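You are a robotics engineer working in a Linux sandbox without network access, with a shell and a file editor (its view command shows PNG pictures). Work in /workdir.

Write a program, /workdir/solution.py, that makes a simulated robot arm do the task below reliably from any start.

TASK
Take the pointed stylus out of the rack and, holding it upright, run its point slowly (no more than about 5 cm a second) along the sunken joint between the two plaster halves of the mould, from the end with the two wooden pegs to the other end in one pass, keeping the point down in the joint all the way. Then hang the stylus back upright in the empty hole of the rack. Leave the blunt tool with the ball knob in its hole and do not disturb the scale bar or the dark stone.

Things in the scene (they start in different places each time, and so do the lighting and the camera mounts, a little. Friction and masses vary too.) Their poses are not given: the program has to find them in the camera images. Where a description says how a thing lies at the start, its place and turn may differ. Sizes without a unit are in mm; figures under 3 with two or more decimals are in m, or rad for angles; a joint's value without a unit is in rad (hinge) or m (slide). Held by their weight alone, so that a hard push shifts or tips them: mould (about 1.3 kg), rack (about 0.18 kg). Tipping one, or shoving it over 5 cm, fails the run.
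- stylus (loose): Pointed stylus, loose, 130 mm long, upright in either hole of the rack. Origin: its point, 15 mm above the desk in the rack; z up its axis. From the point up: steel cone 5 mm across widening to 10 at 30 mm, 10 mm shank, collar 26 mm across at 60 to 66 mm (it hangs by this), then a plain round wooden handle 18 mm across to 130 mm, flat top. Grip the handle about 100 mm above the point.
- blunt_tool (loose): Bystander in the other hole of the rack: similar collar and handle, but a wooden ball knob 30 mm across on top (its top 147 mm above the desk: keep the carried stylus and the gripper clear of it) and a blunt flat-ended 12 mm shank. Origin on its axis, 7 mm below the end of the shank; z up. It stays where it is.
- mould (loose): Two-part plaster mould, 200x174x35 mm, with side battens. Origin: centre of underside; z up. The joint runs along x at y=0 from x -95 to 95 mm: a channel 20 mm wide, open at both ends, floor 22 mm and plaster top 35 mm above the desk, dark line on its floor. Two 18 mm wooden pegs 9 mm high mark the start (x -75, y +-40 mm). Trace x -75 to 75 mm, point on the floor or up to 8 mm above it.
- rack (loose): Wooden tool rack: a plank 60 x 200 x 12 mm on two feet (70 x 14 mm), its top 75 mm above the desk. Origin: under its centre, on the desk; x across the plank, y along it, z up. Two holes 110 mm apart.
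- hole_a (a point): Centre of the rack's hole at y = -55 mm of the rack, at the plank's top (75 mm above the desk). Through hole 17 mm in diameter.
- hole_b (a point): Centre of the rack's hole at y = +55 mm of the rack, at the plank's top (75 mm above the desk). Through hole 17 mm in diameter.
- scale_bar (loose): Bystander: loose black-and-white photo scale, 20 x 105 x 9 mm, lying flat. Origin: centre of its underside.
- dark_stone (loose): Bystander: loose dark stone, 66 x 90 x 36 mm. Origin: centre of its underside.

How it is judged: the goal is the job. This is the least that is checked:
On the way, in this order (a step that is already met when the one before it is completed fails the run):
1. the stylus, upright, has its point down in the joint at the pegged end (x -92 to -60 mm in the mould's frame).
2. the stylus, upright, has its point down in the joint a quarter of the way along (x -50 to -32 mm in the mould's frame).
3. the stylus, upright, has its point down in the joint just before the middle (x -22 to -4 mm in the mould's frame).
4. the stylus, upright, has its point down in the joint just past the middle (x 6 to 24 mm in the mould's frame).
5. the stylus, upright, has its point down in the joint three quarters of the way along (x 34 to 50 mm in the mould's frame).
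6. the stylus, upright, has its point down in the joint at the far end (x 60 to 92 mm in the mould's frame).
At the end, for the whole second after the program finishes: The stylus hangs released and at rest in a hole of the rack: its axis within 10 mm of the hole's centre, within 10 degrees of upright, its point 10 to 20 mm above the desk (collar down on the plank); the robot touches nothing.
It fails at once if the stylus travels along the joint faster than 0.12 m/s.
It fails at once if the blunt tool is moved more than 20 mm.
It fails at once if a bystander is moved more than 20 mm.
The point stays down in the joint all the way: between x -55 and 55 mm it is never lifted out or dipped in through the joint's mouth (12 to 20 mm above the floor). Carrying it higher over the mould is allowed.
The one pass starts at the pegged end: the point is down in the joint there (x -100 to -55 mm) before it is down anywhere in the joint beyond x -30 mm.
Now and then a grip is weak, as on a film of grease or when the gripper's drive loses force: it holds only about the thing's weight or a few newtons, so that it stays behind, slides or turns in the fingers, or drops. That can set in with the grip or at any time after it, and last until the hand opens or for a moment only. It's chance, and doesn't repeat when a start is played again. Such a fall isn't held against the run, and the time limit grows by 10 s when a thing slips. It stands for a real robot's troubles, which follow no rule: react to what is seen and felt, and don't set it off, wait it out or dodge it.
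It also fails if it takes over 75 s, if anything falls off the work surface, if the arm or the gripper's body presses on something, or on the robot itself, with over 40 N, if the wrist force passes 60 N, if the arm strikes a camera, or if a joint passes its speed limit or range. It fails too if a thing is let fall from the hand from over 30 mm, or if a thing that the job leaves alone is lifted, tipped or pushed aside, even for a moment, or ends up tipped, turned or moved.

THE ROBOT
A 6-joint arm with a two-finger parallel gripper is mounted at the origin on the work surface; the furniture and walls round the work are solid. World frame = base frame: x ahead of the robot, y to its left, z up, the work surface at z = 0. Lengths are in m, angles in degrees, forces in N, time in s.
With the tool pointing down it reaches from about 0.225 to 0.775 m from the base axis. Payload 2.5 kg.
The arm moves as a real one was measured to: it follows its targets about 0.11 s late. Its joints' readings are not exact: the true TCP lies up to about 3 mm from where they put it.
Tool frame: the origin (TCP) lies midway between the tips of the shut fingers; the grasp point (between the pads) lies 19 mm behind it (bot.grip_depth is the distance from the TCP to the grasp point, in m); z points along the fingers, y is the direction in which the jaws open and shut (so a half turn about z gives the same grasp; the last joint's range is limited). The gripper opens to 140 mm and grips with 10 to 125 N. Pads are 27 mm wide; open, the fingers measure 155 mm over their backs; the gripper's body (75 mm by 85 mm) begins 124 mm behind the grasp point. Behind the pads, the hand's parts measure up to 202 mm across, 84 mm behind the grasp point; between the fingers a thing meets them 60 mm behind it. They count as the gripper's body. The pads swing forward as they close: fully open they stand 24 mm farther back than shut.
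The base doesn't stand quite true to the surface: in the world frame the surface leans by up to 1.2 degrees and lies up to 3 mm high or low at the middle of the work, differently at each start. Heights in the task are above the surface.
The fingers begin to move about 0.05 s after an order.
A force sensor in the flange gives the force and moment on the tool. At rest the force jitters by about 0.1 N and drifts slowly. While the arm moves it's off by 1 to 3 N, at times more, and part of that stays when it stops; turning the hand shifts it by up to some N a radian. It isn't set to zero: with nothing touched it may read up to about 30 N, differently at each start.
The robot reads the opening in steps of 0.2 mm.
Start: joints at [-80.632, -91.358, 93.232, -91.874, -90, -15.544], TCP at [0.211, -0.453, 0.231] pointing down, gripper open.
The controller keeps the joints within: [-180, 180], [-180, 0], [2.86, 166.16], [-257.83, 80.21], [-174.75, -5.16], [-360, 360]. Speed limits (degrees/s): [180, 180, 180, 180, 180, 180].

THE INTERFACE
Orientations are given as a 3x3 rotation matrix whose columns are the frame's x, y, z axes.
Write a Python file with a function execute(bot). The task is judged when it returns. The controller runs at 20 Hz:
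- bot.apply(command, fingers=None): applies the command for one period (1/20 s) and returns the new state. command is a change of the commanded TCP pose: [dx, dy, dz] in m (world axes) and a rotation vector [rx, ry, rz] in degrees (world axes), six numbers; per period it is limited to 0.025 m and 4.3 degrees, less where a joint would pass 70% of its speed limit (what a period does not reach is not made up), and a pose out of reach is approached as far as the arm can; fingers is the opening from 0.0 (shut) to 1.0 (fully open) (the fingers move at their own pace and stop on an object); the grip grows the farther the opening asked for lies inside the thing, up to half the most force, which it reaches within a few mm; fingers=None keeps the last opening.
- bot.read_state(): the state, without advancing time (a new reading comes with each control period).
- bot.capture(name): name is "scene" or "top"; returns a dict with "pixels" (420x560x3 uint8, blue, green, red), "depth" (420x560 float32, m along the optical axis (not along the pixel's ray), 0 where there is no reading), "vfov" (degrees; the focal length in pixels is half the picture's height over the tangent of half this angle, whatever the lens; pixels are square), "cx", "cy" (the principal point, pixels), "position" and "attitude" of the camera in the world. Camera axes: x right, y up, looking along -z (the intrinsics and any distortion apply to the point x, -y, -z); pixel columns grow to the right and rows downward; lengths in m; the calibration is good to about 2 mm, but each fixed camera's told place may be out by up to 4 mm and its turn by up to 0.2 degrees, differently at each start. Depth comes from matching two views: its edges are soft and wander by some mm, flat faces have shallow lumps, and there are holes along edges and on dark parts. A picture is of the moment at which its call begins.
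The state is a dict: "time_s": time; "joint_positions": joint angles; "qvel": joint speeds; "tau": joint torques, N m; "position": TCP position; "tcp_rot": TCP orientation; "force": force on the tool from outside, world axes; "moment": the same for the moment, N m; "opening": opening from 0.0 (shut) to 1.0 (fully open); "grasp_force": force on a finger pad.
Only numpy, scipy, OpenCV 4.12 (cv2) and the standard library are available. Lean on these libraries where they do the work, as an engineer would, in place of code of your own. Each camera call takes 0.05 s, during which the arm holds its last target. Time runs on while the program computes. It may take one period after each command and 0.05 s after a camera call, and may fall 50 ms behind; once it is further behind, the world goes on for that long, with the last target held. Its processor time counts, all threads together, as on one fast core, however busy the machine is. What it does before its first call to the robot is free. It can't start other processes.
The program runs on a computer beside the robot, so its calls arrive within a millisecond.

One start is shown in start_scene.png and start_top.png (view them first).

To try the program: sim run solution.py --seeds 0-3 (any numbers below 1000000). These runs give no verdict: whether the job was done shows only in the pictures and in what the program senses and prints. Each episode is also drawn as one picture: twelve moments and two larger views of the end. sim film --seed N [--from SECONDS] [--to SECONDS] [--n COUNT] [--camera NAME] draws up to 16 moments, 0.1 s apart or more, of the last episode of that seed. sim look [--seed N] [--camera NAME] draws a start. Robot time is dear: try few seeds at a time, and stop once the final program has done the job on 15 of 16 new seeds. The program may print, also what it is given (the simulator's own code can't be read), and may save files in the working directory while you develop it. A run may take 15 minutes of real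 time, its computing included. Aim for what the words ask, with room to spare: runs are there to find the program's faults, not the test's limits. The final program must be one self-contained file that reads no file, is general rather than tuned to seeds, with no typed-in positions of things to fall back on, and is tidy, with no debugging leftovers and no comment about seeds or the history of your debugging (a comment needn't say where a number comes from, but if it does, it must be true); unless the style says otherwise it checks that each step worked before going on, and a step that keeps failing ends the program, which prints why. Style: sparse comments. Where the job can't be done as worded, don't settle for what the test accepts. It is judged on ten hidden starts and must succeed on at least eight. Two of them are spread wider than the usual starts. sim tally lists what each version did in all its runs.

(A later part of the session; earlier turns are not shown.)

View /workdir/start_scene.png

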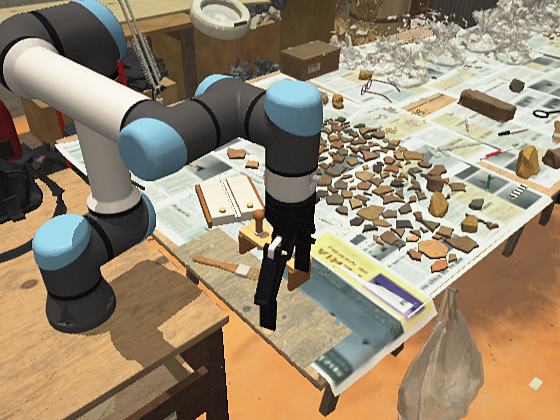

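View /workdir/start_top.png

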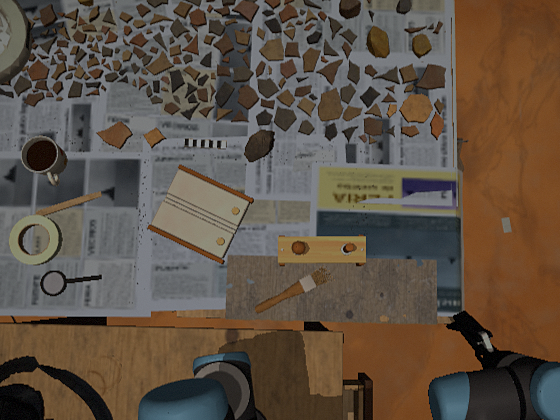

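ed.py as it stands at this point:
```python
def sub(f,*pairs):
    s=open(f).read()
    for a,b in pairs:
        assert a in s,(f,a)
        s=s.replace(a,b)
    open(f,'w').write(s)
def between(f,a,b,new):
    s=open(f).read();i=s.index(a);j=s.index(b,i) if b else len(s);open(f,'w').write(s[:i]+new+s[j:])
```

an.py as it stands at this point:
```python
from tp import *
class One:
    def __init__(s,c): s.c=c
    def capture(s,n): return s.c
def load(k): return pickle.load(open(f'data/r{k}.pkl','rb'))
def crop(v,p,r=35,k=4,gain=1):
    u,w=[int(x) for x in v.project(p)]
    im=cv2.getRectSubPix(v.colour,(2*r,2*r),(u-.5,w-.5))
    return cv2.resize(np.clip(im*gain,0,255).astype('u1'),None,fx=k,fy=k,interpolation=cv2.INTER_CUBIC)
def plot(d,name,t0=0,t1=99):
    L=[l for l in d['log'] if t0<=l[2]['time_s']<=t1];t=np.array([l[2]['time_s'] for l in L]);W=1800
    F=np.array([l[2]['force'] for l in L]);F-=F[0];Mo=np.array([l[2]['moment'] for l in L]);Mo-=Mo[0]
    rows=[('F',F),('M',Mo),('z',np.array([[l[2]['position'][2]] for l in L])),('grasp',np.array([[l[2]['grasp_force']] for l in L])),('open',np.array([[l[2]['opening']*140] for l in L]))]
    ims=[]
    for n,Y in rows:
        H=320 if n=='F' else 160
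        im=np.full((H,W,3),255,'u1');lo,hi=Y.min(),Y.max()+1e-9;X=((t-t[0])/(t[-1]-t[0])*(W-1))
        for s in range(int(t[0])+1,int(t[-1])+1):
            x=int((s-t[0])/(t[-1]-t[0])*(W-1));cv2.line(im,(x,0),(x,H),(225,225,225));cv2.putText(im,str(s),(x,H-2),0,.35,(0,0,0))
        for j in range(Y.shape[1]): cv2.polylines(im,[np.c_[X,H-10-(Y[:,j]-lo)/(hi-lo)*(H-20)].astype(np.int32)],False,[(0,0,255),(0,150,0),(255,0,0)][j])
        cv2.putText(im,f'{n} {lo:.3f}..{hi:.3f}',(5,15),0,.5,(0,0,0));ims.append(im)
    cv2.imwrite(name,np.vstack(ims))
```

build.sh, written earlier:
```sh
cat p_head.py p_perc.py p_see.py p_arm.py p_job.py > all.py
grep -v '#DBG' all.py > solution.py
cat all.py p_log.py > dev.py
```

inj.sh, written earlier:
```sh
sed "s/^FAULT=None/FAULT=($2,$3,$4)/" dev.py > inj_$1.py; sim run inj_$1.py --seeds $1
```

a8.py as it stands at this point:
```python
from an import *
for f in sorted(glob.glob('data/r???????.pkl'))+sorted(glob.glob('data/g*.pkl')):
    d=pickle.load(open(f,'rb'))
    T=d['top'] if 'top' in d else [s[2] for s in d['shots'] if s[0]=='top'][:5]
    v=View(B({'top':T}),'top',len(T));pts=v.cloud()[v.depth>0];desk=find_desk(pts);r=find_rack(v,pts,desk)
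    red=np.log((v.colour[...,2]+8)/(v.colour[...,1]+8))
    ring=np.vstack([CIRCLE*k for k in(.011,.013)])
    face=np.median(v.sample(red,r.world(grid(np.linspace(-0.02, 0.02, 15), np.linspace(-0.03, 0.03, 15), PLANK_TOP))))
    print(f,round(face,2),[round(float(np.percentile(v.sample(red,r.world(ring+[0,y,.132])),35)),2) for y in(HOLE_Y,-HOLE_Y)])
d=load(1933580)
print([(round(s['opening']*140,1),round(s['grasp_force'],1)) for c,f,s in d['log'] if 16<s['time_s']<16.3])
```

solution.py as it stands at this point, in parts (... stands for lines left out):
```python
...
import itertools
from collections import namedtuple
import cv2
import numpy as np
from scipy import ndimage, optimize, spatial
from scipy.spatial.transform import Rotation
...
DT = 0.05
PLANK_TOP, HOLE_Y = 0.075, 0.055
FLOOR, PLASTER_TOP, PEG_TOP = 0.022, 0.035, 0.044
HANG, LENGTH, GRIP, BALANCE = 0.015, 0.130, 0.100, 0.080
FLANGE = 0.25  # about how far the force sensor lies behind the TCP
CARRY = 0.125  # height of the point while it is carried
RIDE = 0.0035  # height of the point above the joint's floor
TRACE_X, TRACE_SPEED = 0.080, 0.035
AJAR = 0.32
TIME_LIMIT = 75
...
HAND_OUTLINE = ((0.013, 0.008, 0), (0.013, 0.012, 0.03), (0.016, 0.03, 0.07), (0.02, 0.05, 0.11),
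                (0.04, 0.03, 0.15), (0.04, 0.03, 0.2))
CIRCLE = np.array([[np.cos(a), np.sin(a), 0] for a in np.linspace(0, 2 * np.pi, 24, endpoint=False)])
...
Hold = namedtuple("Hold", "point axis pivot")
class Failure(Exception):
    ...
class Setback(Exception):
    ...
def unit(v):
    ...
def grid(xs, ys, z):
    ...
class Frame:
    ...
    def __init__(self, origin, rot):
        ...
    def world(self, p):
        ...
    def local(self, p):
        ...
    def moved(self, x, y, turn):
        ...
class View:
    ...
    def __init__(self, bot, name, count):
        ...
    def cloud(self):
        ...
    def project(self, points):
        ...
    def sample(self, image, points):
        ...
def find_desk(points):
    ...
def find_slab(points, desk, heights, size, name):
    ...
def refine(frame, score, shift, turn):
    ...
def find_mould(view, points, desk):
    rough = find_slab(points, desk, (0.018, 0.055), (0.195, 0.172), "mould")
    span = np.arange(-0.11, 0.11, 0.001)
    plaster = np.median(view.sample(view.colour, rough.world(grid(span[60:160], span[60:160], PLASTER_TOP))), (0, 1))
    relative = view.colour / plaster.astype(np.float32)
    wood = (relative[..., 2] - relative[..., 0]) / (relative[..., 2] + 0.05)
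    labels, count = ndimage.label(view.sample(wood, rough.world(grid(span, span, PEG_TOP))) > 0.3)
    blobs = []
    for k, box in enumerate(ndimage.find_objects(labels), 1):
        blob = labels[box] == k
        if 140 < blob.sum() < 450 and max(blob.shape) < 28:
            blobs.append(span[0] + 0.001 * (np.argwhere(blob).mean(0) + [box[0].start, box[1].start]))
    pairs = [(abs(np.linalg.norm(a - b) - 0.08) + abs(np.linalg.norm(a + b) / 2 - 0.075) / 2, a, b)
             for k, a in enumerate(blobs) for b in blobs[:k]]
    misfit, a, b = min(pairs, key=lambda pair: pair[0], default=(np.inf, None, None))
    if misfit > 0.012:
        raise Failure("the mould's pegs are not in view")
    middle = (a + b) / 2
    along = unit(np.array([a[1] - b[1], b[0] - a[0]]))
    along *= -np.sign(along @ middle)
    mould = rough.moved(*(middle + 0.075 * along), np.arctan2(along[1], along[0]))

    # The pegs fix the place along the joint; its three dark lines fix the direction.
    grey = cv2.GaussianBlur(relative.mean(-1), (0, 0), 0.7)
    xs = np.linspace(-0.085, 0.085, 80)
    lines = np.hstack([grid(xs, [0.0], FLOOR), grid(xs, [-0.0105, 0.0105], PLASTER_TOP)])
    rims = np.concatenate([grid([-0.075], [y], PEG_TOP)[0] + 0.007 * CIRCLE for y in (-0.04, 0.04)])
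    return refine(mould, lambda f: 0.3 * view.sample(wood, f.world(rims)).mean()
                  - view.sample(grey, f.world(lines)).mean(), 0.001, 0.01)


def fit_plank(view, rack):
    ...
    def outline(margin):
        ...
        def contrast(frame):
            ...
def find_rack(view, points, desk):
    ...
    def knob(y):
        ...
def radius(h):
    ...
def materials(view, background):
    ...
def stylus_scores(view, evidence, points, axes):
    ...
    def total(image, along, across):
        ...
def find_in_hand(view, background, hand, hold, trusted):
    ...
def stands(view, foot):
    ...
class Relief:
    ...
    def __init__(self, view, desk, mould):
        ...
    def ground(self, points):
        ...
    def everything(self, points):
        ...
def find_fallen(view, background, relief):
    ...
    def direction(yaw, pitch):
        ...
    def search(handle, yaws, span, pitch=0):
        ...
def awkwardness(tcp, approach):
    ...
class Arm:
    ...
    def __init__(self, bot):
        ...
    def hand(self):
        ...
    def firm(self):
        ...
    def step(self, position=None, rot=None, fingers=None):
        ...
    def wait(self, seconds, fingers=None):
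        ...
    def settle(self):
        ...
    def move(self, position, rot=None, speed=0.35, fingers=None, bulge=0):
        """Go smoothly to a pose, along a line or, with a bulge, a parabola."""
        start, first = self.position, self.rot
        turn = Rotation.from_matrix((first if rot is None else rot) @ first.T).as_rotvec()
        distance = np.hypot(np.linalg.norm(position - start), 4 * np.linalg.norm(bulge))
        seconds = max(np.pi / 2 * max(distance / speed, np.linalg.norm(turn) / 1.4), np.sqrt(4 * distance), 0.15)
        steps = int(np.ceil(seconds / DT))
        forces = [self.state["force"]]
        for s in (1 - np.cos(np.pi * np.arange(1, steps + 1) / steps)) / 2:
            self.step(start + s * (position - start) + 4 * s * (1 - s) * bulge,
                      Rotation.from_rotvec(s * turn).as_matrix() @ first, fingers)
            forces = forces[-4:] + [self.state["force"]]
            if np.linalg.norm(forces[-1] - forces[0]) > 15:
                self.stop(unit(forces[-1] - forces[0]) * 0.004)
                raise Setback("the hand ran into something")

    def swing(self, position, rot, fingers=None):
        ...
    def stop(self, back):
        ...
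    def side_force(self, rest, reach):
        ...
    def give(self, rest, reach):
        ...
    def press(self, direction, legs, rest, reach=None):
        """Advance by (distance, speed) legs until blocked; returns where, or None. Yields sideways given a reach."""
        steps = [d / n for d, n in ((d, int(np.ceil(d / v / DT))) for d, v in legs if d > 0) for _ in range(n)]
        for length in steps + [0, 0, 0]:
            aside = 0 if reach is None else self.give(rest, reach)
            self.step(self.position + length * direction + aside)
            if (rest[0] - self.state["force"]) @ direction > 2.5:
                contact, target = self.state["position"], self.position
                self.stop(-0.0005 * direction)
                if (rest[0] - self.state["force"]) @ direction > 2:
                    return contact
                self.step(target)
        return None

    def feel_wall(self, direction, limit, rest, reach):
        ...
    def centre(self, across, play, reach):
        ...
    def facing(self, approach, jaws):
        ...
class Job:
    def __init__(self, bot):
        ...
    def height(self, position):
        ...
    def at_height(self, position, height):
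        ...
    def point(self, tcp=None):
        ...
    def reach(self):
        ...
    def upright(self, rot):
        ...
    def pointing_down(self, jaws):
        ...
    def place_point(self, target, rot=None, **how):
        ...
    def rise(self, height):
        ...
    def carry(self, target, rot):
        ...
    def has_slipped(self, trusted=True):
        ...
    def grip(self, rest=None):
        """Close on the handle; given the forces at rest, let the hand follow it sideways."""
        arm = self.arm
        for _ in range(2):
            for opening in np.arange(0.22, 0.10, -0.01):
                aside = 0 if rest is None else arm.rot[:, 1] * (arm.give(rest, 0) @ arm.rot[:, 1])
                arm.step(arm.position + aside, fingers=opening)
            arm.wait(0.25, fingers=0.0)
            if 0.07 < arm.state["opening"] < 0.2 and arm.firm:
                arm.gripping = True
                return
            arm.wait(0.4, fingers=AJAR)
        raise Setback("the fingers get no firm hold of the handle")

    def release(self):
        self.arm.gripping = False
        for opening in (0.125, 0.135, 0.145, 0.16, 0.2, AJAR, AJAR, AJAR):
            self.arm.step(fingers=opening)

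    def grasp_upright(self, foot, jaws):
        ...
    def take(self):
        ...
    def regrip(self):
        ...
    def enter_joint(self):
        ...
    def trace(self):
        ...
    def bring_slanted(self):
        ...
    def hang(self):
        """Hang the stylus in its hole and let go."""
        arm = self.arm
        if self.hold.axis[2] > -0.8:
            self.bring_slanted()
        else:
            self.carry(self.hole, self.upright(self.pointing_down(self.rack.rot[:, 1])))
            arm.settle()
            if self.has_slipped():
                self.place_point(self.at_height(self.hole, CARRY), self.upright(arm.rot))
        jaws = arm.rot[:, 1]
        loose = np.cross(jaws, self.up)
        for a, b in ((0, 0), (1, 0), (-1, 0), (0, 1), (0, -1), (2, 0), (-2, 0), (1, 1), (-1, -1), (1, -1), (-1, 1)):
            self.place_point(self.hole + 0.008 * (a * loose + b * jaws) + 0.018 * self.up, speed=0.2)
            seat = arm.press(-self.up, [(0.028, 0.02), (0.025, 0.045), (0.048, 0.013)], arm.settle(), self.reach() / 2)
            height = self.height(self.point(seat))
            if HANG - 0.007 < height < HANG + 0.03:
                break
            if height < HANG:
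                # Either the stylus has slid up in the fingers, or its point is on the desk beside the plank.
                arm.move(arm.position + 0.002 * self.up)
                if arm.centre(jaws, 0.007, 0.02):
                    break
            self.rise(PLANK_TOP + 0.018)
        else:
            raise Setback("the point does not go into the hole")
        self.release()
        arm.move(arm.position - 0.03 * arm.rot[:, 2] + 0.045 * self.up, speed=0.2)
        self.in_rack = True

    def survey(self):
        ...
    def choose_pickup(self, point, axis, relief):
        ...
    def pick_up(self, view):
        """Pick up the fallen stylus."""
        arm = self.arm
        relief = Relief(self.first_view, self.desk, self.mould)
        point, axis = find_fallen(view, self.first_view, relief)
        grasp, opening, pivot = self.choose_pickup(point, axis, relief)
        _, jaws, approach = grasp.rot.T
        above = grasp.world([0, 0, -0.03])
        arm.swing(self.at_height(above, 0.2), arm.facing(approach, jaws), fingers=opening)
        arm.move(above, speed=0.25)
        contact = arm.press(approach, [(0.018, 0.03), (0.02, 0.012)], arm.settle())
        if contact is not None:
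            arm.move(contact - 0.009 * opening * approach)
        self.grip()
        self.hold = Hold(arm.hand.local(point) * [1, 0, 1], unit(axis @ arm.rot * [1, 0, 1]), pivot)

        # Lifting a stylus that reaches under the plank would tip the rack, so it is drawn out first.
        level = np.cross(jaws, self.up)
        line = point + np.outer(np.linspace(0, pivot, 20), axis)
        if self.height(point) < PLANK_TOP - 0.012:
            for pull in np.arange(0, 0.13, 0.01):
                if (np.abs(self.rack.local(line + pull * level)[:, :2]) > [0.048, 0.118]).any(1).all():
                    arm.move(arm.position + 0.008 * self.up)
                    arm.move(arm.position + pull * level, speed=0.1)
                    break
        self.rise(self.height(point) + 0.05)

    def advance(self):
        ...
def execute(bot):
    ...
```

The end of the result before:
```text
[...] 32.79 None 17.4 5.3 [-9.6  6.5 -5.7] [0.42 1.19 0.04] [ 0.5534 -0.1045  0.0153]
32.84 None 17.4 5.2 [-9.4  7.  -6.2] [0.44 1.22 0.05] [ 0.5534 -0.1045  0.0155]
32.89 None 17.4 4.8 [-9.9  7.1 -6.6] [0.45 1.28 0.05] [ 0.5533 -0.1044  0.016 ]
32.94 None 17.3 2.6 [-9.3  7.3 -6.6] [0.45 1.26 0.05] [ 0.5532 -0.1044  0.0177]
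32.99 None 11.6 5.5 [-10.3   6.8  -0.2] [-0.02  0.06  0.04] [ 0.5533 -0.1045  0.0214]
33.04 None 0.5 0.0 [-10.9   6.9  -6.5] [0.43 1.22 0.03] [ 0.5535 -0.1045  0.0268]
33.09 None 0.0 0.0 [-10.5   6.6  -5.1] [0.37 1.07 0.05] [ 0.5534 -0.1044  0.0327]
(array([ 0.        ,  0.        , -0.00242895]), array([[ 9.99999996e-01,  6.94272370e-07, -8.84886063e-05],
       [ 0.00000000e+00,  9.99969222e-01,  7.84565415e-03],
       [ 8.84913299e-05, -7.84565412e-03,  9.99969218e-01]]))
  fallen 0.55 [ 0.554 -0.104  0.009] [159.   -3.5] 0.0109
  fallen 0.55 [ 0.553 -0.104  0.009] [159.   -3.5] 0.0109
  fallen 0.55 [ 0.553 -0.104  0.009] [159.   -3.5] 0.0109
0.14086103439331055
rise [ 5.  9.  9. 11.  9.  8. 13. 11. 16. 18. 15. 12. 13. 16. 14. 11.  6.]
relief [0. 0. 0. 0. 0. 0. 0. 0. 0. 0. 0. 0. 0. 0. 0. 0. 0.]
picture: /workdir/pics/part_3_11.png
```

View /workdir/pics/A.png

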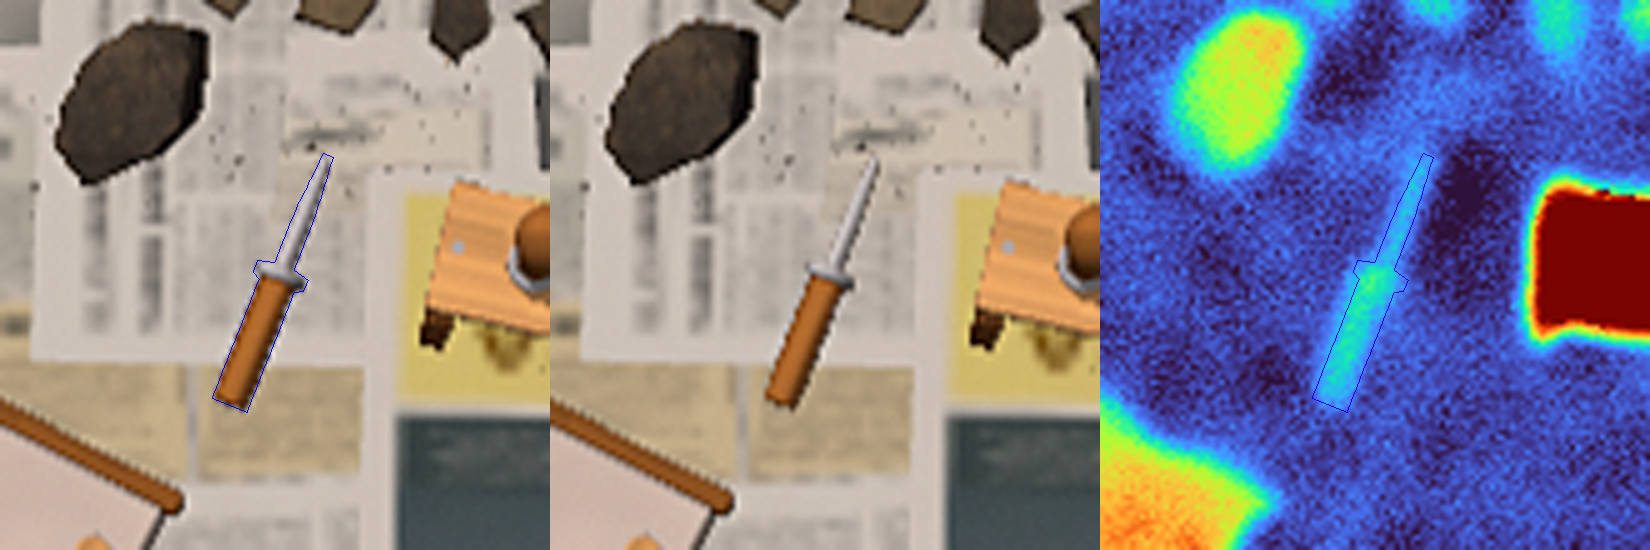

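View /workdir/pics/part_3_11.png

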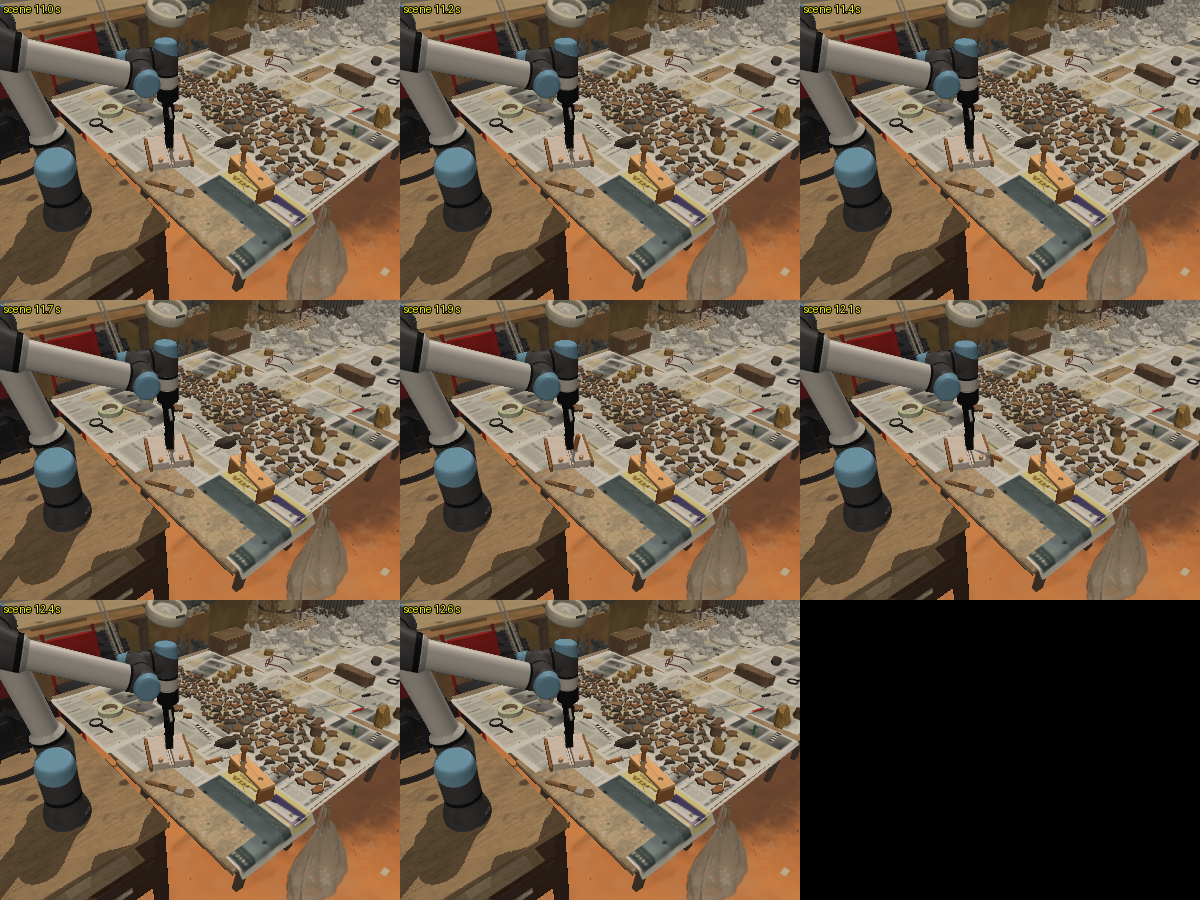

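```bash
cd /workdir; python3 - <<'E'
from ed import *
sub('p_arm.py',("""@ direction > 2:
                    return contact
""","""@ direction > 2:
                    self.wait(0.1)
                    return contact
"""),("""        for s in (1 - np.cos(np.pi * np.arange(1, steps + 1) / steps)) / 2:
""","""        for s in (1 - np.cos(np.pi * np.arange(1, steps + 1) / steps)) / 2:
"""),("""                self.stop(unit(forces[-1] - forces[0]) * 0.004)
""","""                self.stop(unit(forces[-1] - forces[0]) * 0.003)
                self.wait(0.2)
"""))
sub('p_job.py',("""        self.grip()
        self.hold = Hold(arm.hand.local(point) * [1, 0, 1], unit(axis @ arm.rot * [1, 0, 1]), pivot)
""","""        for _ in range(2):
            self.grip()
            self.hold = Hold(arm.hand.local(point) * [1, 0, 1], unit(axis @ arm.rot * [1, 0, 1]), pivot)
            arm.move(arm.position + 0.006 * self.up)
            if arm.firm:
                break
            arm.move(arm.position - 0.006 * self.up)
            self.release(opening)
        else:
            raise Setback("the grip is weak")
"""),("                    arm.move(arm.position + 0.008 * self.up)\n",""),
("def release(self):","def release(self, width=AJAR):"),("0.2, AJAR, AJAR, AJAR)","0.2, width, width, width)"))
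E
sh build.sh; python3 -m pyflakes solution.py
cat > a9.py <<'E'
from an import *
for f in sorted(glob.glob('data/r???????.pkl')):
    d=pickle.load(open(f,'rb'));T=[s[2] for s in d['shots'] if s[0]=='top'][:5];v=View(B({'top':T}),'top',5);m=Frame(*d['keep']['m'])
    pl=np.median(v.sample(v.colour,m.world(grid(np.linspace(-.05,.05,30),np.linspace(-.05,.05,30),.035))),(0,1));r=v.colour/pl.astype('f4');w=(r[...,2]-r[...,0])/(r[...,2]+.05)
    print(pl.round(),v.sample(w,m.world(CIRCLE*.005+[-.075,.04,.044])).mean().round(2),end=' | ')
E
python3 a9.py; echo; sh inj.sh 15 2.2 0.131 1; sh inj.sh 16 15.6 0.131 1;  sh inj.sh 17 16.0 0.2 8
```

```text
[132. 140. 152.] 0.46 | [150. 160. 157.] 0.46 | [131. 139. 141.] 0.33 | [156. 163. 161.] 0.5 | [141. 144. 145.] 0.53 | [159. 167. 163.] 0.45 | [141. 144. 145.] 0.53 | [152. 160. 161.] 0.52 | [152. 160. 161.] 0.52 | [121. 141. 157.] 0.44 | [121. 141. 157.] 0.44 | [120. 130. 147.] 0.48 | [153. 162. 164.] 0.51 | [137. 150. 162.] 0.46 | [120. 130. 147.] 0.48 | [131. 152. 168.] 0.45 | 
seed 15: ran (31.12 s, 0.28 s of it while the program computed)
  peaks (forces smoothed over 0.04 s; joint_speed as a share of its limit): {'wrist_N': 8.23, 'joint_speed': 0.29}
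  printed:
      vote 1.71
      grip 15.8 60.7
      gave [-0.   -0.   -0.06]
    INJECT (2.2, 0.131, 1) 7.175 [ 0.552 -0.027  0.209]
      hand [ 0.41  1.5   8.   -2.  ]
      floor [-0.08   -0.      0.0246]
      walls 0.0071 -0.0075
      end [ 0.16  0.   -0.  ] 0.004
      hand [ 0.39  0.    8.   -2.  ]
      seat True [-0.     0.055  0.018]
      rack shift [-0.0001  0.      0.    ]
      stands 57
    Done: the joint is traced and the stylus hangs in the rack.
    saved r1993741
seed 15 drawn, picture: /workdir/pics/film_26_15.png
1 run
seed 16: ran (33.89 s, 0.54 s of it while the program computed)
  peaks (forces smoothed over 0.04 s; joint_speed as a share of its limit): {'wrist_N': 9.64, 'joint_speed': 0.28}
  printed:
      vote -2.05
      grip 16.1 60.7
      gave [-0.     -0.0001 -0.06  ]
      hand [ 0.25  1.5  -0.   -2.  ]
      floor [-0.08    0.      0.0255]
      walls 0.0066 -0.0074
      end [0.16 0.   0.  ] 0.003
    INJECT (15.6, 0.131, 1) 20.7417 [0.415 0.264 0.102]
      hand [0.38 1.5  6.   0.  ]
      seat True [-0.      0.055   0.0233]
      rack shift [ 0.0002  0.0001 -0.    ]
      stands 59
    Done: the joint is traced and the stylus hangs in the rack.
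    saved r2002270
seed 16 drawn, picture: /workdir/pics/film_27_16.png
1 run
seed 17: ran (55.72 s, 0.52 s of it while the program computed)
  peaks (forces smoothed over 0.04 s; joint_speed as a share of its limit): {'wrist_N': 28.0, 'joint_speed': 0.68}
  printed:
      vote -1.65
      grip 16.1 60.7
      gave [ 0.    0.   -0.06]
      hand [ 0.26  0.   -0.    0.  ]
      floor [-0.08   -0.      0.0221]
      walls 0.0065 -0.008
      end [ 0.16  0.   -0.  ] 0.0034
    INJECT (16.0, 0.2, 8) 20.8917 [0.482 0.208 0.189]
    Setback at 21.4 s: the stylus has left the fingers.
      rack shift [-0.0001 -0.0001 -0.    ]
      stands 0
    The stylus is not in the rack: fetching it.
      stands 0
      fallen 0.53 [0.351 0.326 0.017] [214.   -3.5] 0.0109
      fallen 0.53 [0.351 0.325 0.017] [214.   -3.5] 0.0109
      fallen 0.53 [0.351 0.325 0.017] [214.   -3.5] 0.0109
      overlap 0
      pickup [0.352 0.326 0.016] [ 0.39  0.28 -0.88] 0.32 0.1 0.0037649770731307
      grip 13.6 61.7
      hand [ 0.41 -1.5   6.    2.  ]
      lean 0.55 [ 0.43  0.82 -0.38] [-0.   -0.02  1.  ]
      seat True [-0.0001  0.0548  0.0761]
      seat True [0.0041 0.0617 0.0761]
      seat True [-0.0042  0.0482  0.0761]
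      seat True [-0.0068  0.0597  0.0167]
      rack shift [-0.     -0.0001 -0.    ]
      stands 47
    Done: the joint is traced and the stylus hangs in the rack.
    saved r2013989
seed 17 drawn, picture: /workdir/pics/film_28_17.png
1 run
```

```bash
cd /workdir; python3 - <<'E'
from ed import *
between('p_perc.py',"    labels, count = ndimage","    pairs = [",'''    plan, blobs = view.sample(wood, rough.world(grid(span, span, PEG_TOP))), []
    for threshold in (0.12, 0.2, 0.3):
        labels = ndimage.label(plan > threshold)[0]
        for k, box in enumerate(ndimage.find_objects(labels), 1):
            blob = labels[box] == k
            if 140 < blob.sum() < 450 and max(blob.shape) < 28:
                blobs.append(span[0] + 0.001 * (np.argwhere(blob).mean(0) + [box[0].start, box[1].start]))
''')
sub('p_job.py',("""        loose = np.cross(jaws, self.up)
""","""        loose = np.cross(jaws, self.up)
        hover = PLANK_TOP + 0.018
"""),("self.hole + 0.008 * (a * loose + b * jaws) + 0.018 * self.up, speed","self.at_height(self.hole + 0.008 * (a * loose + b * jaws), hover), speed"),
("[(0.028, 0.02), (0.025, 0.045), (0.048, 0.013)]","[(hover - 0.028, 0.016), (0.036, 0.012)]"),
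("            self.rise(PLANK_TOP + 0.018)\n","            hover = max(height, PLANK_TOP) + 0.006\n            self.rise(hover)\n"))
E
sh build.sh; python3 -m pyflakes solution.py; python3 - <<'E'
from an import *
for f in sorted(glob.glob('data/r???????.pkl')):
    d=pickle.load(open(f,'rb'));T=[s[2] for s in d['shots'] if s[0]=='top'][:5];v=View(B({'top':T}),'top',5);m=Frame(*d['keep']['m'])
    pts=v.cloud()[v.depth>0];n=find_mould(v,pts,find_desk(pts));print(np.abs(m.local(n.world([[-.08,0,0],[.08,0,0]]))-[[-.08,0,0],[.08,0,0]]).max().round(4),end=' ')
E
awk 'length>120' solution.py; cat solution.py | sed -n '1,60p;330,900p'
```

```text
0.0001 0.0001 0.0 0.0001 0.0002 0.0001 0.0002 0.0 0.0 0.0001 0.0001 0.0 0.0001 0.0001 0.0 0.0001 0.0001 0.0 0.0001                 print("The joint is traced and the stylus was let go at the rack; no time is left to check that it hangs.")
"""Trace the joint of a plaster mould with a stylus taken from a rack, then hang it back."""
import itertools
from collections import namedtuple

import cv2
import numpy as np
from scipy import ndimage, optimize, spatial
from scipy.spatial.transform import Rotation

cv2.setNumThreads(1)

DT = 0.05
PLANK_TOP, HOLE_Y = 0.075, 0.055
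FLOOR, PLASTER_TOP, PEG_TOP = 0.022, 0.035, 0.044
HANG, LENGTH, GRIP, BALANCE = 0.015, 0.130, 0.100, 0.080
FLANGE = 0.25  # about how far the force sensor lies behind the TCP
CARRY = 0.125  # height of the point while it is carried
RIDE = 0.0035  # height of the point above the joint's floor
TRACE_X, TRACE_SPEED = 0.080, 0.035
AJAR = 0.32
TIME_LIMIT = 75
# The hand's half width, its thickness beyond a pad's face, and the distance behind the TCP at which they hold.
HAND_OUTLINE = ((0.013, 0.008, 0), (0.013, 0.012, 0.03), (0.016, 0.03, 0.07), (0.02, 0.05, 0.11),
                (0.04, 0.03, 0.15), (0.04, 0.03, 0.2))
CIRCLE = np.array([[np.cos(a), np.sin(a), 0] for a in np.linspace(0, 2 * np.pi, 24, endpoint=False)])

# The stylus's point and axis in the tool frame, and how far from the point the pads hold it.
Hold = namedtuple("Hold", "point axis pivot")


class Failure(Exception):
    """The job cannot go on."""


class Setback(Exception):
    """A step went wrong, but may be tried again."""


def unit(v):
    return v / np.linalg.norm(v)


def grid(xs, ys, z):
    x, y = np.meshgrid(xs, ys, indexing="ij")
    return np.stack([x, y, np.full_like(x, z)], -1)


class Frame:
    """A right-handed frame in the world."""

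    def __init__(self, origin, rot):
        self.origin, self.rot = np.asarray(origin, float), rot

    def world(self, p):
        return np.asarray(p) @ self.rot.T + self.origin

    def local(self, p):
        return (p - self.origin) @ self.rot

    def moved(self, x, y, turn):
    finds = []
    for _ in range(3):
        u, v = cv2.minMaxLoc(interest)[3]
        cv2.circle(interest, (u, v), 14, 0, -1)
        finds.append(search(desk.world(cloud[v, u]), np.radians(np.arange(0, 360, 6)), np.arange(-7, 8) * 0.004))
    score, handle, yaw = max(finds, key=lambda find: find[0])

    # It rests on what is under it with its centre of mass as low as can be.
    shelf = PLANK_TOP * (desk.local(handle)[2] > PLANK_TOP)
    h, pitches, pitch = np.arange(0.001, LENGTH, 0.002), np.radians(np.arange(-35, 35.1, 0.5)), 0
    for _ in range(3):
        score, handle, yaw = search(handle, yaw + np.radians(np.arange(-8, 9)), np.arange(-5, 6) * 0.001, pitch)
        ground = relief.ground(handle + np.outer(h - GRIP, direction(yaw, pitch)))
        centres = (np.maximum(ground, shelf) + radius(h) - np.outer(np.sin(pitches), h - BALANCE)).max(1)
        pitch = pitches[np.argmin(centres)]
        height = centres.min() + (GRIP - BALANCE) * np.sin(pitch)
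        ray = handle - view.camera.origin
        handle = handle + ray * (height - desk.local(handle)[2]) / (ray @ desk.rot[:, 2])
    if score < 0.15:
        raise Failure("the stylus is nowhere to be seen")
    axis = direction(yaw, pitch)
    return handle - GRIP * axis, axis


def awkwardness(tcp, approach):
    """How far, in m or so, a pose lies outside the postures that are comfortable for the arm."""
    wrist = tcp - 0.343 * approach
    distance = np.hypot(*wrist[:2])
    heading = np.arctan2(wrist[1], wrist[0]) - np.arcsin(min(0.133 / distance, 1))
    normal = np.array([-np.sin(heading), np.cos(heading), 0])
    forearm_end = wrist - 0.133 * normal - 0.1 * unit(np.cross(approach, normal))
    stretch = np.linalg.norm(forearm_end - [0, 0, 0.163])
    return np.maximum([0.27 - distance, 0.2 - stretch, stretch - 0.77, 0.15 - forearm_end[2],
                       0.5 * (abs(approach @ normal) - 0.75)], 0).sum()


class Arm:
    """Free and force-guided moves of the commanded TCP pose."""

    def __init__(self, bot):
        self.bot = bot
        self.state = bot.read_state()
        self.position, self.rot = self.state["position"].copy(), self.state["tcp_rot"].copy()
        self.gripping = False

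    @property
    def hand(self):
        return Frame(self.state["position"], self.state["tcp_rot"])

    @property
    def firm(self):
        return self.state["grasp_force"] > 20

    def step(self, position=None, rot=None, fingers=None):
        position = self.position if position is None else position
        rot = self.rot if rot is None else rot
        turn = Rotation.from_matrix(rot @ self.rot.T).as_rotvec(degrees=True)
        self.state = self.bot.apply(np.r_[position - self.position, turn], fingers)
        self.position, self.rot = position, rot
        if self.gripping and self.state["opening"] < 0.05:
            self.gripping = False
            raise Setback("the stylus has left the fingers")

    def wait(self, seconds, fingers=None):
        """Hold still; returns the force and moment at rest."""
        readings = []
        for _ in range(round(seconds / DT)):
            self.step(fingers=fingers)
            readings.append([self.state["force"], self.state["moment"]])
        return np.mean(readings[-3:], 0)

    def settle(self):
        """Wait for the arm, and make up any part of a command that the controller cut off."""
        for _ in range(4):
            rest = self.wait(0.25)
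            position, rot, hand = self.position, self.rot, self.hand
            turn = Rotation.from_matrix(rot @ hand.rot.T).magnitude()
            if np.linalg.norm(position - hand.origin) < 0.002 and turn < 0.01:
                return rest
            if np.abs(self.state["qvel"]).max() < 0.5:
                self.position, self.rot = hand.origin, hand.rot
                self.move(position, rot)
        raise Setback("the arm does not reach its target")

    def move(self, position, rot=None, speed=0.35, fingers=None, bulge=0):
        """Go smoothly to a pose, along a line or, with a bulge, a parabola."""
        start, first = self.position, self.rot
        turn = Rotation.from_matrix((first if rot is None else rot) @ first.T).as_rotvec()
        distance = np.hypot(np.linalg.norm(position - start), 4 * np.linalg.norm(bulge))
        seconds = max(np.pi / 2 * max(distance / speed, np.linalg.norm(turn) / 1.4), np.sqrt(4 * distance), 0.15)
        steps = int(np.ceil(seconds / DT))
        forces = [self.state["force"]]
        for s in (1 - np.cos(np.pi * np.arange(1, steps + 1) / steps)) / 2:
            self.step(start + s * (position - start) + 4 * s * (1 - s) * bulge,
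                      Rotation.from_rotvec(s * turn).as_matrix() @ first, fingers)
            forces = forces[-4:] + [self.state["force"]]
            if np.linalg.norm(forces[-1] - forces[0]) > 15:
                self.stop(unit(forces[-1] - forces[0]) * 0.003)
                self.wait(0.2)
                raise Setback("the hand ran into something")

    def swing(self, position, rot, fingers=None):
        """A long move that curves round the base."""
        middle = (self.position + position)[:2] / 2
        distance = (np.linalg.norm(self.position[:2]) + np.linalg.norm(position[:2])) / 2
        self.move(position, rot, 0.48, fingers, bulge=np.r_[distance * unit(middle) - middle, 0])
        self.settle()

    def stop(self, back):
        self.step(self.state["position"] + back)

    def side_force(self, rest, reach):
        """Level force on something `reach` below the TCP, from the moment, which is the less noisy."""
        moment = self.state["moment"] - rest[1]
        return np.array([-moment[1], moment[0], 0]) / (reach - FLANGE * self.rot[2, 2])

    def give(self, rest, reach):
        """A small level step that yields to a side force."""
        force = self.side_force(rest, reach)
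        size = np.linalg.norm(force)
        return force / size * min(0.0006, 0.001 * (size - 0.25)) if size > 0.25 else np.zeros(3)

    def press(self, direction, legs, rest, reach=None):
        """Advance by (distance, speed) legs until blocked; returns where, or None. Yields sideways given a reach."""
        steps = [d / n for d, n in ((d, int(np.ceil(d / v / DT))) for d, v in legs if d > 0) for _ in range(n)]
        for length in steps + [0, 0, 0]:
            aside = 0 if reach is None else self.give(rest, reach)
            self.step(self.position + length * direction + aside)
            if (rest[0] - self.state["force"]) @ direction > 2.5:
                contact, target = self.state["position"], self.position
                self.stop(-0.0005 * direction)
                if (rest[0] - self.state["force"]) @ direction > 2:
                    self.wait(0.1)
                    return contact
                self.step(target)
        return None

    def feel_wall(self, direction, limit, rest, reach):
        """Creep sideways until the stylus touches something; returns where, or None."""
        for k in range(int(limit / 0.0006)):
            self.step(self.position + 0.0006 * direction)
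            if k > 1 and -self.side_force(rest, reach) @ direction > 0.4:
                contact = self.state["position"]
                self.stop(-0.0005 * direction)
                return contact
        return None

    def centre(self, across, play, reach):
        """Go midway between two walls that leave about the given play; returns whether both were felt."""
        start, rest = self.position, self.wait(0.3)
        left = self.feel_wall(across, play + 0.003, rest, reach)
        if left is not None:
            self.move(left - 0.6 * play * across)
            self.wait(0.2)
            right = self.feel_wall(-across, 0.8 * play + 0.002, rest, reach)
            if right is not None:
                self.move(start + across * (((left + right) / 2 - start) @ across))
                return True
        self.move(start)
        return False

    def facing(self, approach, jaws):
        """The tool orientation, of the two for a grasp, that keeps the last joint nearer mid-range."""
        rot = np.column_stack([np.cross(jaws, approach), jaws, approach])
        before = self.rot[:, 1]
        yaw = np.degrees(np.arctan2(before[0] * jaws[1] - before[1] * jaws[0], before[:2] @ jaws[:2]))
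        other = yaw - 180 * np.sign(yaw)
        last = self.state["joint_positions"][5]
        if abs(other) + 0.3 * abs(last - other) < abs(yaw) + 0.3 * abs(last - yaw):
            rot = rot * [-1, -1, 1]
        return rot


class Job:
    def __init__(self, bot):
        self.bot, self.arm = bot, Arm(bot)
        self.home = self.arm.hand
        self.first_view = view = View(bot, "top", 5)
        points = view.cloud()[view.depth > 0]
        self.desk = find_desk(points)
        self.mould = find_mould(view, points, self.desk)
        self.rack = find_rack(view, points, self.desk)
        self.up = self.desk.rot[:, 2]
        self.backgrounds = [View(bot, "scene", 1)]
        self.hole = self.rack.world([0, HOLE_Y, PLANK_TOP])
        self.stickout = GRIP - bot.grip_depth
        self.hold = self.last_on_floor = None
        self.in_rack, self.traced = True, False

    def height(self, position):
        return self.desk.local(position)[2]

    def at_height(self, position, height):
        return position + (height - self.height(position)) * self.up

    def point(self, tcp=None):
        return (self.arm.position if tcp is None else tcp) + self.arm.rot @ self.hold.point

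    def reach(self):
        return -self.arm.rot[2] @ self.hold.point

    def upright(self, rot):
        """The orientation nearest to the given one in which the stylus is upright."""
        return Rotation.align_vectors([self.up], [rot @ self.hold.axis])[0].as_matrix() @ rot

    def pointing_down(self, jaws):
        return self.arm.facing(-self.up, unit(jaws - (jaws @ self.up) * self.up))

    def place_point(self, target, rot=None, **how):
        rot = self.arm.rot if rot is None else rot
        self.arm.move(target - rot @ self.hold.point, rot, **how)

    def rise(self, height):
        """Lift the stylus's point, or the empty hand, straight up to at least a height."""
        lift = height - self.height(self.point() if self.arm.gripping else self.arm.position)
        if lift > 0.002:
            self.arm.move(self.arm.position + lift * self.up, speed=0.2)

    def carry(self, target, rot):
        """Carry the stylus to above a target, round the blunt tool."""
        self.rise(CARRY)
        start, end = self.point(), self.at_height(target, CARRY)
        knob = self.rack.world([0, -HOLE_Y, CARRY])
        s = np.linspace(0, 1, 50)[:, None]
        side = np.cross(self.up, end - start)
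        side /= max(np.linalg.norm(side), 1e-6)
        for width in np.outer(np.arange(0, 0.2, 0.01), [1, -1]).ravel():
            path = start + s * (end - start) + 4 * s * (1 - s) * width * side
            if np.linalg.norm((path - knob)[:, :2], axis=1).min() > 0.07:
                return self.place_point(end, rot, bulge=width * side)
        self.rise(CARRY + 0.07)
        self.place_point(self.at_height(target, CARRY + 0.07), rot)
        self.place_point(end)

    def has_slipped(self, trusted=True):
        """Look at the stylus in the hand, and update the hold if it has moved."""
        view, hand = View(self.bot, "scene", 1), self.arm.hand
        u, v = np.clip(view.project(hand.world(self.hold.point / 2)), 25, None).astype(int)
        behind = 0.04 - view.camera.local(hand.origin)[2]
        background = max(self.backgrounds,
                         key=lambda b: np.count_nonzero(b.depth[v - 25:v + 25, u - 20:u + 20] > behind))
        seen = find_in_hand(view, background, hand, self.hold, trusted)
        self.backgrounds.append(view)
        self.hold = seen or self.hold
        return seen is not None

    def grip(self, rest=None):
        """Close on the handle; given the forces at rest, let the hand follow it sideways."""
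        arm = self.arm
        for _ in range(2):
            for opening in np.arange(0.22, 0.10, -0.01):
                aside = 0 if rest is None else arm.rot[:, 1] * (arm.give(rest, 0) @ arm.rot[:, 1])
                arm.step(arm.position + aside, fingers=opening)
            arm.wait(0.25, fingers=0.0)
            if 0.07 < arm.state["opening"] < 0.2 and arm.firm:
                arm.gripping = True
                return
            arm.wait(0.4, fingers=AJAR)
        raise Setback("the fingers get no firm hold of the handle")

    def release(self, width=AJAR):
        self.arm.gripping = False
        for opening in (0.125, 0.135, 0.145, 0.16, 0.2, width, width, width):
            self.arm.step(fingers=opening)

    def grasp_upright(self, foot, jaws):
        """Grip the upright stylus from above; returns the forces at rest before the grip."""
        arm = self.arm
        self.rise(0.18)
        arm.move(foot + 0.16 * self.up, self.pointing_down(jaws), speed=0.45, fingers=AJAR)
        rest = arm.settle()
        self.backgrounds.append(View(self.bot, "scene", 1))
        if arm.press(-self.up, [(0.022, 0.1), (0.016, 0.03), (0.122 - self.stickout, 0.08)], rest) is not None:
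            raise Setback("the fingers met something on the way to the handle")
        rest = arm.settle()
        self.grip(rest)
        self.hold = Hold(np.array([0, 0, self.stickout]), np.array([0, 0, -1.0]), GRIP)
        return rest

    def take(self):
        """Draw the stylus out of the rack."""
        arm = self.arm
        self.in_rack = False
        rest = self.grasp_upright(self.at_height(self.hole, HANG), self.rack.rot[:, 1])
        self.hole = self.at_height(arm.position, PLANK_TOP)
        allowing_for_weight = rest - [3 * self.up, np.zeros(3)]
        try:
            jam = arm.press(self.up, [(0.004, 0.04), (0.051, 0.08)], allowing_for_weight, 0.03)
            if jam is not None or not arm.firm:
                arm.press(-self.up, [(0.058, 0.02)], rest, 0.03)
                self.release()
                raise Setback("the grip is weak" if jam is None else "the stylus jams in its hole")
        except Setback:
            self.in_rack = True
            raise

    def regrip(self):
        """Flick the fingers open and shut, before the stylus standing on the joint's floor can topple."""
        print("The floor of the joint is not felt, so the stylus slides in the fingers: gripping anew.")
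        arm = self.arm
        arm.wait(0.1, fingers=0.19)
        arm.wait(0.3, fingers=0.0)
        slide = (self.last_on_floor - self.point()) @ self.up
        self.hold = Hold(self.hold.point + slide * self.hold.axis, self.hold.axis, self.hold.pivot - slide)

    def enter_joint(self):
        """Lower the point into the pegged end of the joint and centre it there by touch."""
        arm = self.arm
        self.carry(self.mould.world([-TRACE_X, 0, 0]), self.upright(self.pointing_down(self.mould.rot[:, 0])))
        arm.settle()
        if self.has_slipped():
            raise Setback("the stylus has slipped in the fingers")
        for y in (0, 0.008, -0.008):
            self.last_on_floor = self.mould.world([-TRACE_X, y, FLOOR])
            self.place_point(self.last_on_floor + 0.03 * self.up, speed=0.15)
            floor = arm.press(-self.up, [(0.022, 0.018), (0.015, 0.01)], arm.settle())
            if floor is None:
                self.regrip()
                self.rise(FLOOR + 0.004)
                floor = arm.press(-self.up, [(0.012, 0.01)], arm.settle())
            if floor is None:
                raise Setback("the floor of the joint was not felt")
            if self.height(self.point(floor)) < PLASTER_TOP - 0.005:
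                break
            self.rise(FLOOR + 0.03)
        else:
            raise Setback("the point does not go into the joint")
        arm.move(floor + RIDE * self.up)
        if not arm.centre(self.mould.rot[:, 1], 0.0145, self.reach()):
            raise Setback("the sides of the joint were not felt")

    def trace(self):
        arm, along, across = self.arm, self.mould.rot[:, 0], self.mould.rot[:, 1]
        self.enter_joint()
        rest = arm.wait(0.3)
        start = arm.position
        speeds = np.convolve(np.ones(round(2 * TRACE_X / TRACE_SPEED / DT)), np.ones(5))
        for length in speeds / speeds.sum() * 2 * TRACE_X:
            if -arm.side_force(rest, self.reach()) @ along > 4:
                arm.stop(-0.002 * along)
                raise Setback("the point is stuck in the joint")
            aside = across * (arm.give(rest, self.reach()) @ across)
            ease = 0.0002 * self.up * ((arm.state["force"] - rest[0]) @ self.up > 3)
            arm.step(arm.position + length * along + aside + ease)
            self.last_on_floor = self.point() - RIDE * self.up
        if abs((arm.position - start) @ across) > 0.012:
            raise Setback("the point did not follow the joint")

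        # The floor should still be just under the point.
        floor = arm.press(-self.up, [(RIDE + 0.0045, 0.008)], arm.settle())
        self.traced = True
        if floor is None:
            self.regrip()

    def bring_slanted(self):
        """Bring a stylus that is held at a slant upright over its hole."""
        arm, camera = self.arm, self.backgrounds[0].camera.origin
        arm.move(self.at_height(arm.position, 0.26), self.pointing_down(arm.rot[:, 1]))
        lookout = self.at_height(0.5 * unit(self.hole * [1, 1, 0]), 0.26)
        arm.swing(lookout, self.pointing_down(lookout - camera))
        self.has_slipped(trusted=False)
        tip_up = Rotation.from_matrix(self.upright(arm.rot) @ arm.rot.T).as_rotvec()
        target = self.at_height(self.hole, CARRY)
        options = []
        for yaw, short in itertools.product(np.radians(np.arange(-165, 166, 15)), (0, 0.2)):
            turn = Rotation.from_rotvec(yaw * self.up) * Rotation.from_rotvec(tip_up - short * unit(tip_up))
            rot = turn.as_matrix() @ arm.rot
            tcp = target - rot @ self.hold.point
            poses = [(lookout + s * (tcp - lookout), (turn ** s).apply(arm.rot[:, 2])) for s in (0.5, 0.75, 1)]
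            poses.append((tcp - (CARRY - HANG) * self.up, rot[:, 2]))
            over_knob = max(unit(rot[:2, 2]) @ self.rack.rot[:2, 1] - 0.1, 0)
            winding = max(abs(arm.state["joint_positions"][5] - np.degrees(yaw)) - 200, 0)
            cost = 50 * max(awkwardness(*pose) for pose in poses) + 10 * over_knob + 0.02 * winding
            options.append((cost + 0.3 * abs(yaw) + 5 * short, rot))
        rot = min(options, key=lambda option: option[0])[1]
        self.place_point(target, rot)
        arm.settle()

    def hang(self):
        """Hang the stylus in its hole and let go."""
        arm = self.arm
        if self.hold.axis[2] > -0.8:
            self.bring_slanted()
        else:
            self.carry(self.hole, self.upright(self.pointing_down(self.rack.rot[:, 1])))
            arm.settle()
            if self.has_slipped():
                self.place_point(self.at_height(self.hole, CARRY), self.upright(arm.rot))
        jaws = arm.rot[:, 1]
        loose = np.cross(jaws, self.up)
        hover = PLANK_TOP + 0.018
        for a, b in ((0, 0), (1, 0), (-1, 0), (0, 1), (0, -1), (2, 0), (-2, 0), (1, 1), (-1, -1), (1, -1), (-1, 1)):
            self.place_point(self.at_height(self.hole + 0.008 * (a * loose + b * jaws), hover), speed=0.2)
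            seat = arm.press(-self.up, [(hover - 0.028, 0.016), (0.036, 0.012)], arm.settle(), self.reach() / 2)
            height = self.height(self.point(seat))
            if HANG - 0.007 < height < HANG + 0.03:
                break
            if height < HANG:
                # Either the stylus has slid up in the fingers, or its point is on the desk beside the plank.
                arm.move(arm.position + 0.002 * self.up)
                if arm.centre(jaws, 0.007, 0.02):
                    break
            hover = max(height, PLANK_TOP) + 0.006
            self.rise(hover)
        else:
            raise Setback("the point does not go into the hole")
        self.release()
        arm.move(arm.position - 0.03 * arm.rot[:, 2] + 0.045 * self.up, speed=0.2)
        self.in_rack = True

    def survey(self):
        """Move the arm out of the way and look whether the stylus hangs in the rack."""
        arm = self.arm
        self.rise(0.18)
        if arm.rot[2, 2] > -0.95:
            arm.move(self.at_height(arm.position, 0.23), self.pointing_down(arm.rot[:, 1]))
        arm.swing(self.home.origin, arm.facing(self.home.rot[:, 2], self.home.rot[:, 1]), fingers=1.0)
        view = View(self.bot, "top", 4)
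        rack = fit_plank(view, self.rack)
        shift = rack.world([0, HOLE_Y, 0]) - self.rack.world([0, HOLE_Y, 0])
        if np.linalg.norm(shift) > 0.002:
            self.rack, self.hole = rack, self.hole + shift
        self.in_rack = stands(view, self.rack.world([0, HOLE_Y, HANG]))
        return view

    def choose_pickup(self, point, axis, relief):
        """A slanted grasp of the lying stylus, which leaves less to turn to get it upright."""
        jaws = unit(np.cross(self.up, axis))
        level = np.cross(jaws, self.up)
        slants = np.radians([20, 28, 35, 42] + [50] * int(axis @ self.up < -0.2))
        options = []
        for pivot, slant, opening in itertools.product((0.1, 0.09, 0.11), slants, (AJAR, 0.22)):
            approach = -np.cos(slant) * self.up - np.sin(slant) * level
            centre = point + pivot * axis
            room = self.height(centre) - relief.ground(centre) - 0.0135 * np.sin(slant) - 0.003
            tcp = centre + approach * np.clip(room, 0, 0.012)
            hand = Frame(tcp, np.column_stack([np.cross(jaws, approach), jaws, approach]))
            body = hand.world([[i * x, side * (0.07 * opening + j * y), -z] for x, y, z in HAND_OUTLINE
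                               for i in (-1, 0, 1) for j in (0, 1) for side in (-1, 1)])
            overlap = max(0, (relief.everything(body) - self.desk.local(body)[:, 2]).max())
            cost = 100 * overlap + 20 * awkwardness(tcp, approach) + 8 * abs(pivot - 0.1) - slant - 2 * opening
            options.append((cost, overlap, hand, opening, pivot))
        _, overlap, hand, opening, pivot = min(options, key=lambda option: option[0])
        if overlap > 0.04 or not 0.23 < np.linalg.norm(hand.origin[:2]) < 0.77:
            raise Failure("the stylus has fallen where the hand cannot get at it")
        return hand, opening, pivot

    def pick_up(self, view):
        """Pick up the fallen stylus."""
        arm = self.arm
        relief = Relief(self.first_view, self.desk, self.mould)
        point, axis = find_fallen(view, self.first_view, relief)
        grasp, opening, pivot = self.choose_pickup(point, axis, relief)
        _, jaws, approach = grasp.rot.T
        above = grasp.world([0, 0, -0.03])
        arm.swing(self.at_height(above, 0.2), arm.facing(approach, jaws), fingers=opening)
        arm.move(above, speed=0.25)
        contact = arm.press(approach, [(0.018, 0.03), (0.02, 0.012)], arm.settle())
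        if contact is not None:
            arm.move(contact - 0.009 * opening * approach)
        for _ in range(2):
            self.grip()
            self.hold = Hold(arm.hand.local(point) * [1, 0, 1], unit(axis @ arm.rot * [1, 0, 1]), pivot)
            arm.move(arm.position + 0.006 * self.up)
            if arm.firm:
                break
            arm.move(arm.position - 0.006 * self.up)
            self.release(opening)
        else:
            raise Setback("the grip is weak")

        # Lifting a stylus that reaches under the plank would tip the rack, so it is drawn out first.
        level = np.cross(jaws, self.up)
        line = point + np.outer(np.linspace(0, pivot, 20), axis)
        if self.height(point) < PLANK_TOP - 0.012:
            for pull in np.arange(0, 0.13, 0.01):
                if (np.abs(self.rack.local(line + pull * level)[:, :2]) > [0.048, 0.118]).any(1).all():
                    arm.move(arm.position + pull * level, speed=0.1)
                    break
        self.rise(self.height(point) + 0.05)

    def advance(self):
        """Do the next step; returns whether the job is done."""
        if self.arm.gripping:
            self.hang()
        elif self.in_rack and not self.traced:
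            self.take()
            self.trace()
        else:
            view = self.survey()
            if self.in_rack:
                return self.traced
            print("The stylus is not in the rack: fetching it.")
            if self.last_on_floor is not None and stands(view, self.last_on_floor):
                self.grasp_upright(self.last_on_floor, self.mould.rot[:, 0])
            else:
                self.pick_up(view)
        return False


def execute(bot):
    try:
        job = Job(bot)
        setbacks = 0
        while True:
            now = job.arm.state["time_s"]
            if job.traced and job.in_rack and not job.arm.gripping and now > TIME_LIMIT - 5:
                print("The joint is traced and the stylus was let go at the rack; no time is left to check that it hangs.")
                return
            if now > TIME_LIMIT + 10 * setbacks:
                raise Failure("out of time")
            try:
                if job.advance():
                    print("Done: the joint is traced and the stylus hangs in the rack.")
                    return
            except Setback as why:
                setbacks += 1
                print(f"Setback at {job.arm.state['time_s']:.1f} s: {why}.")
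                if setbacks > 5:
                    raise Failure(f"too many setbacks, the last: {why}")
    except Failure as why:
        print(f"Stopped: {why}.")
```

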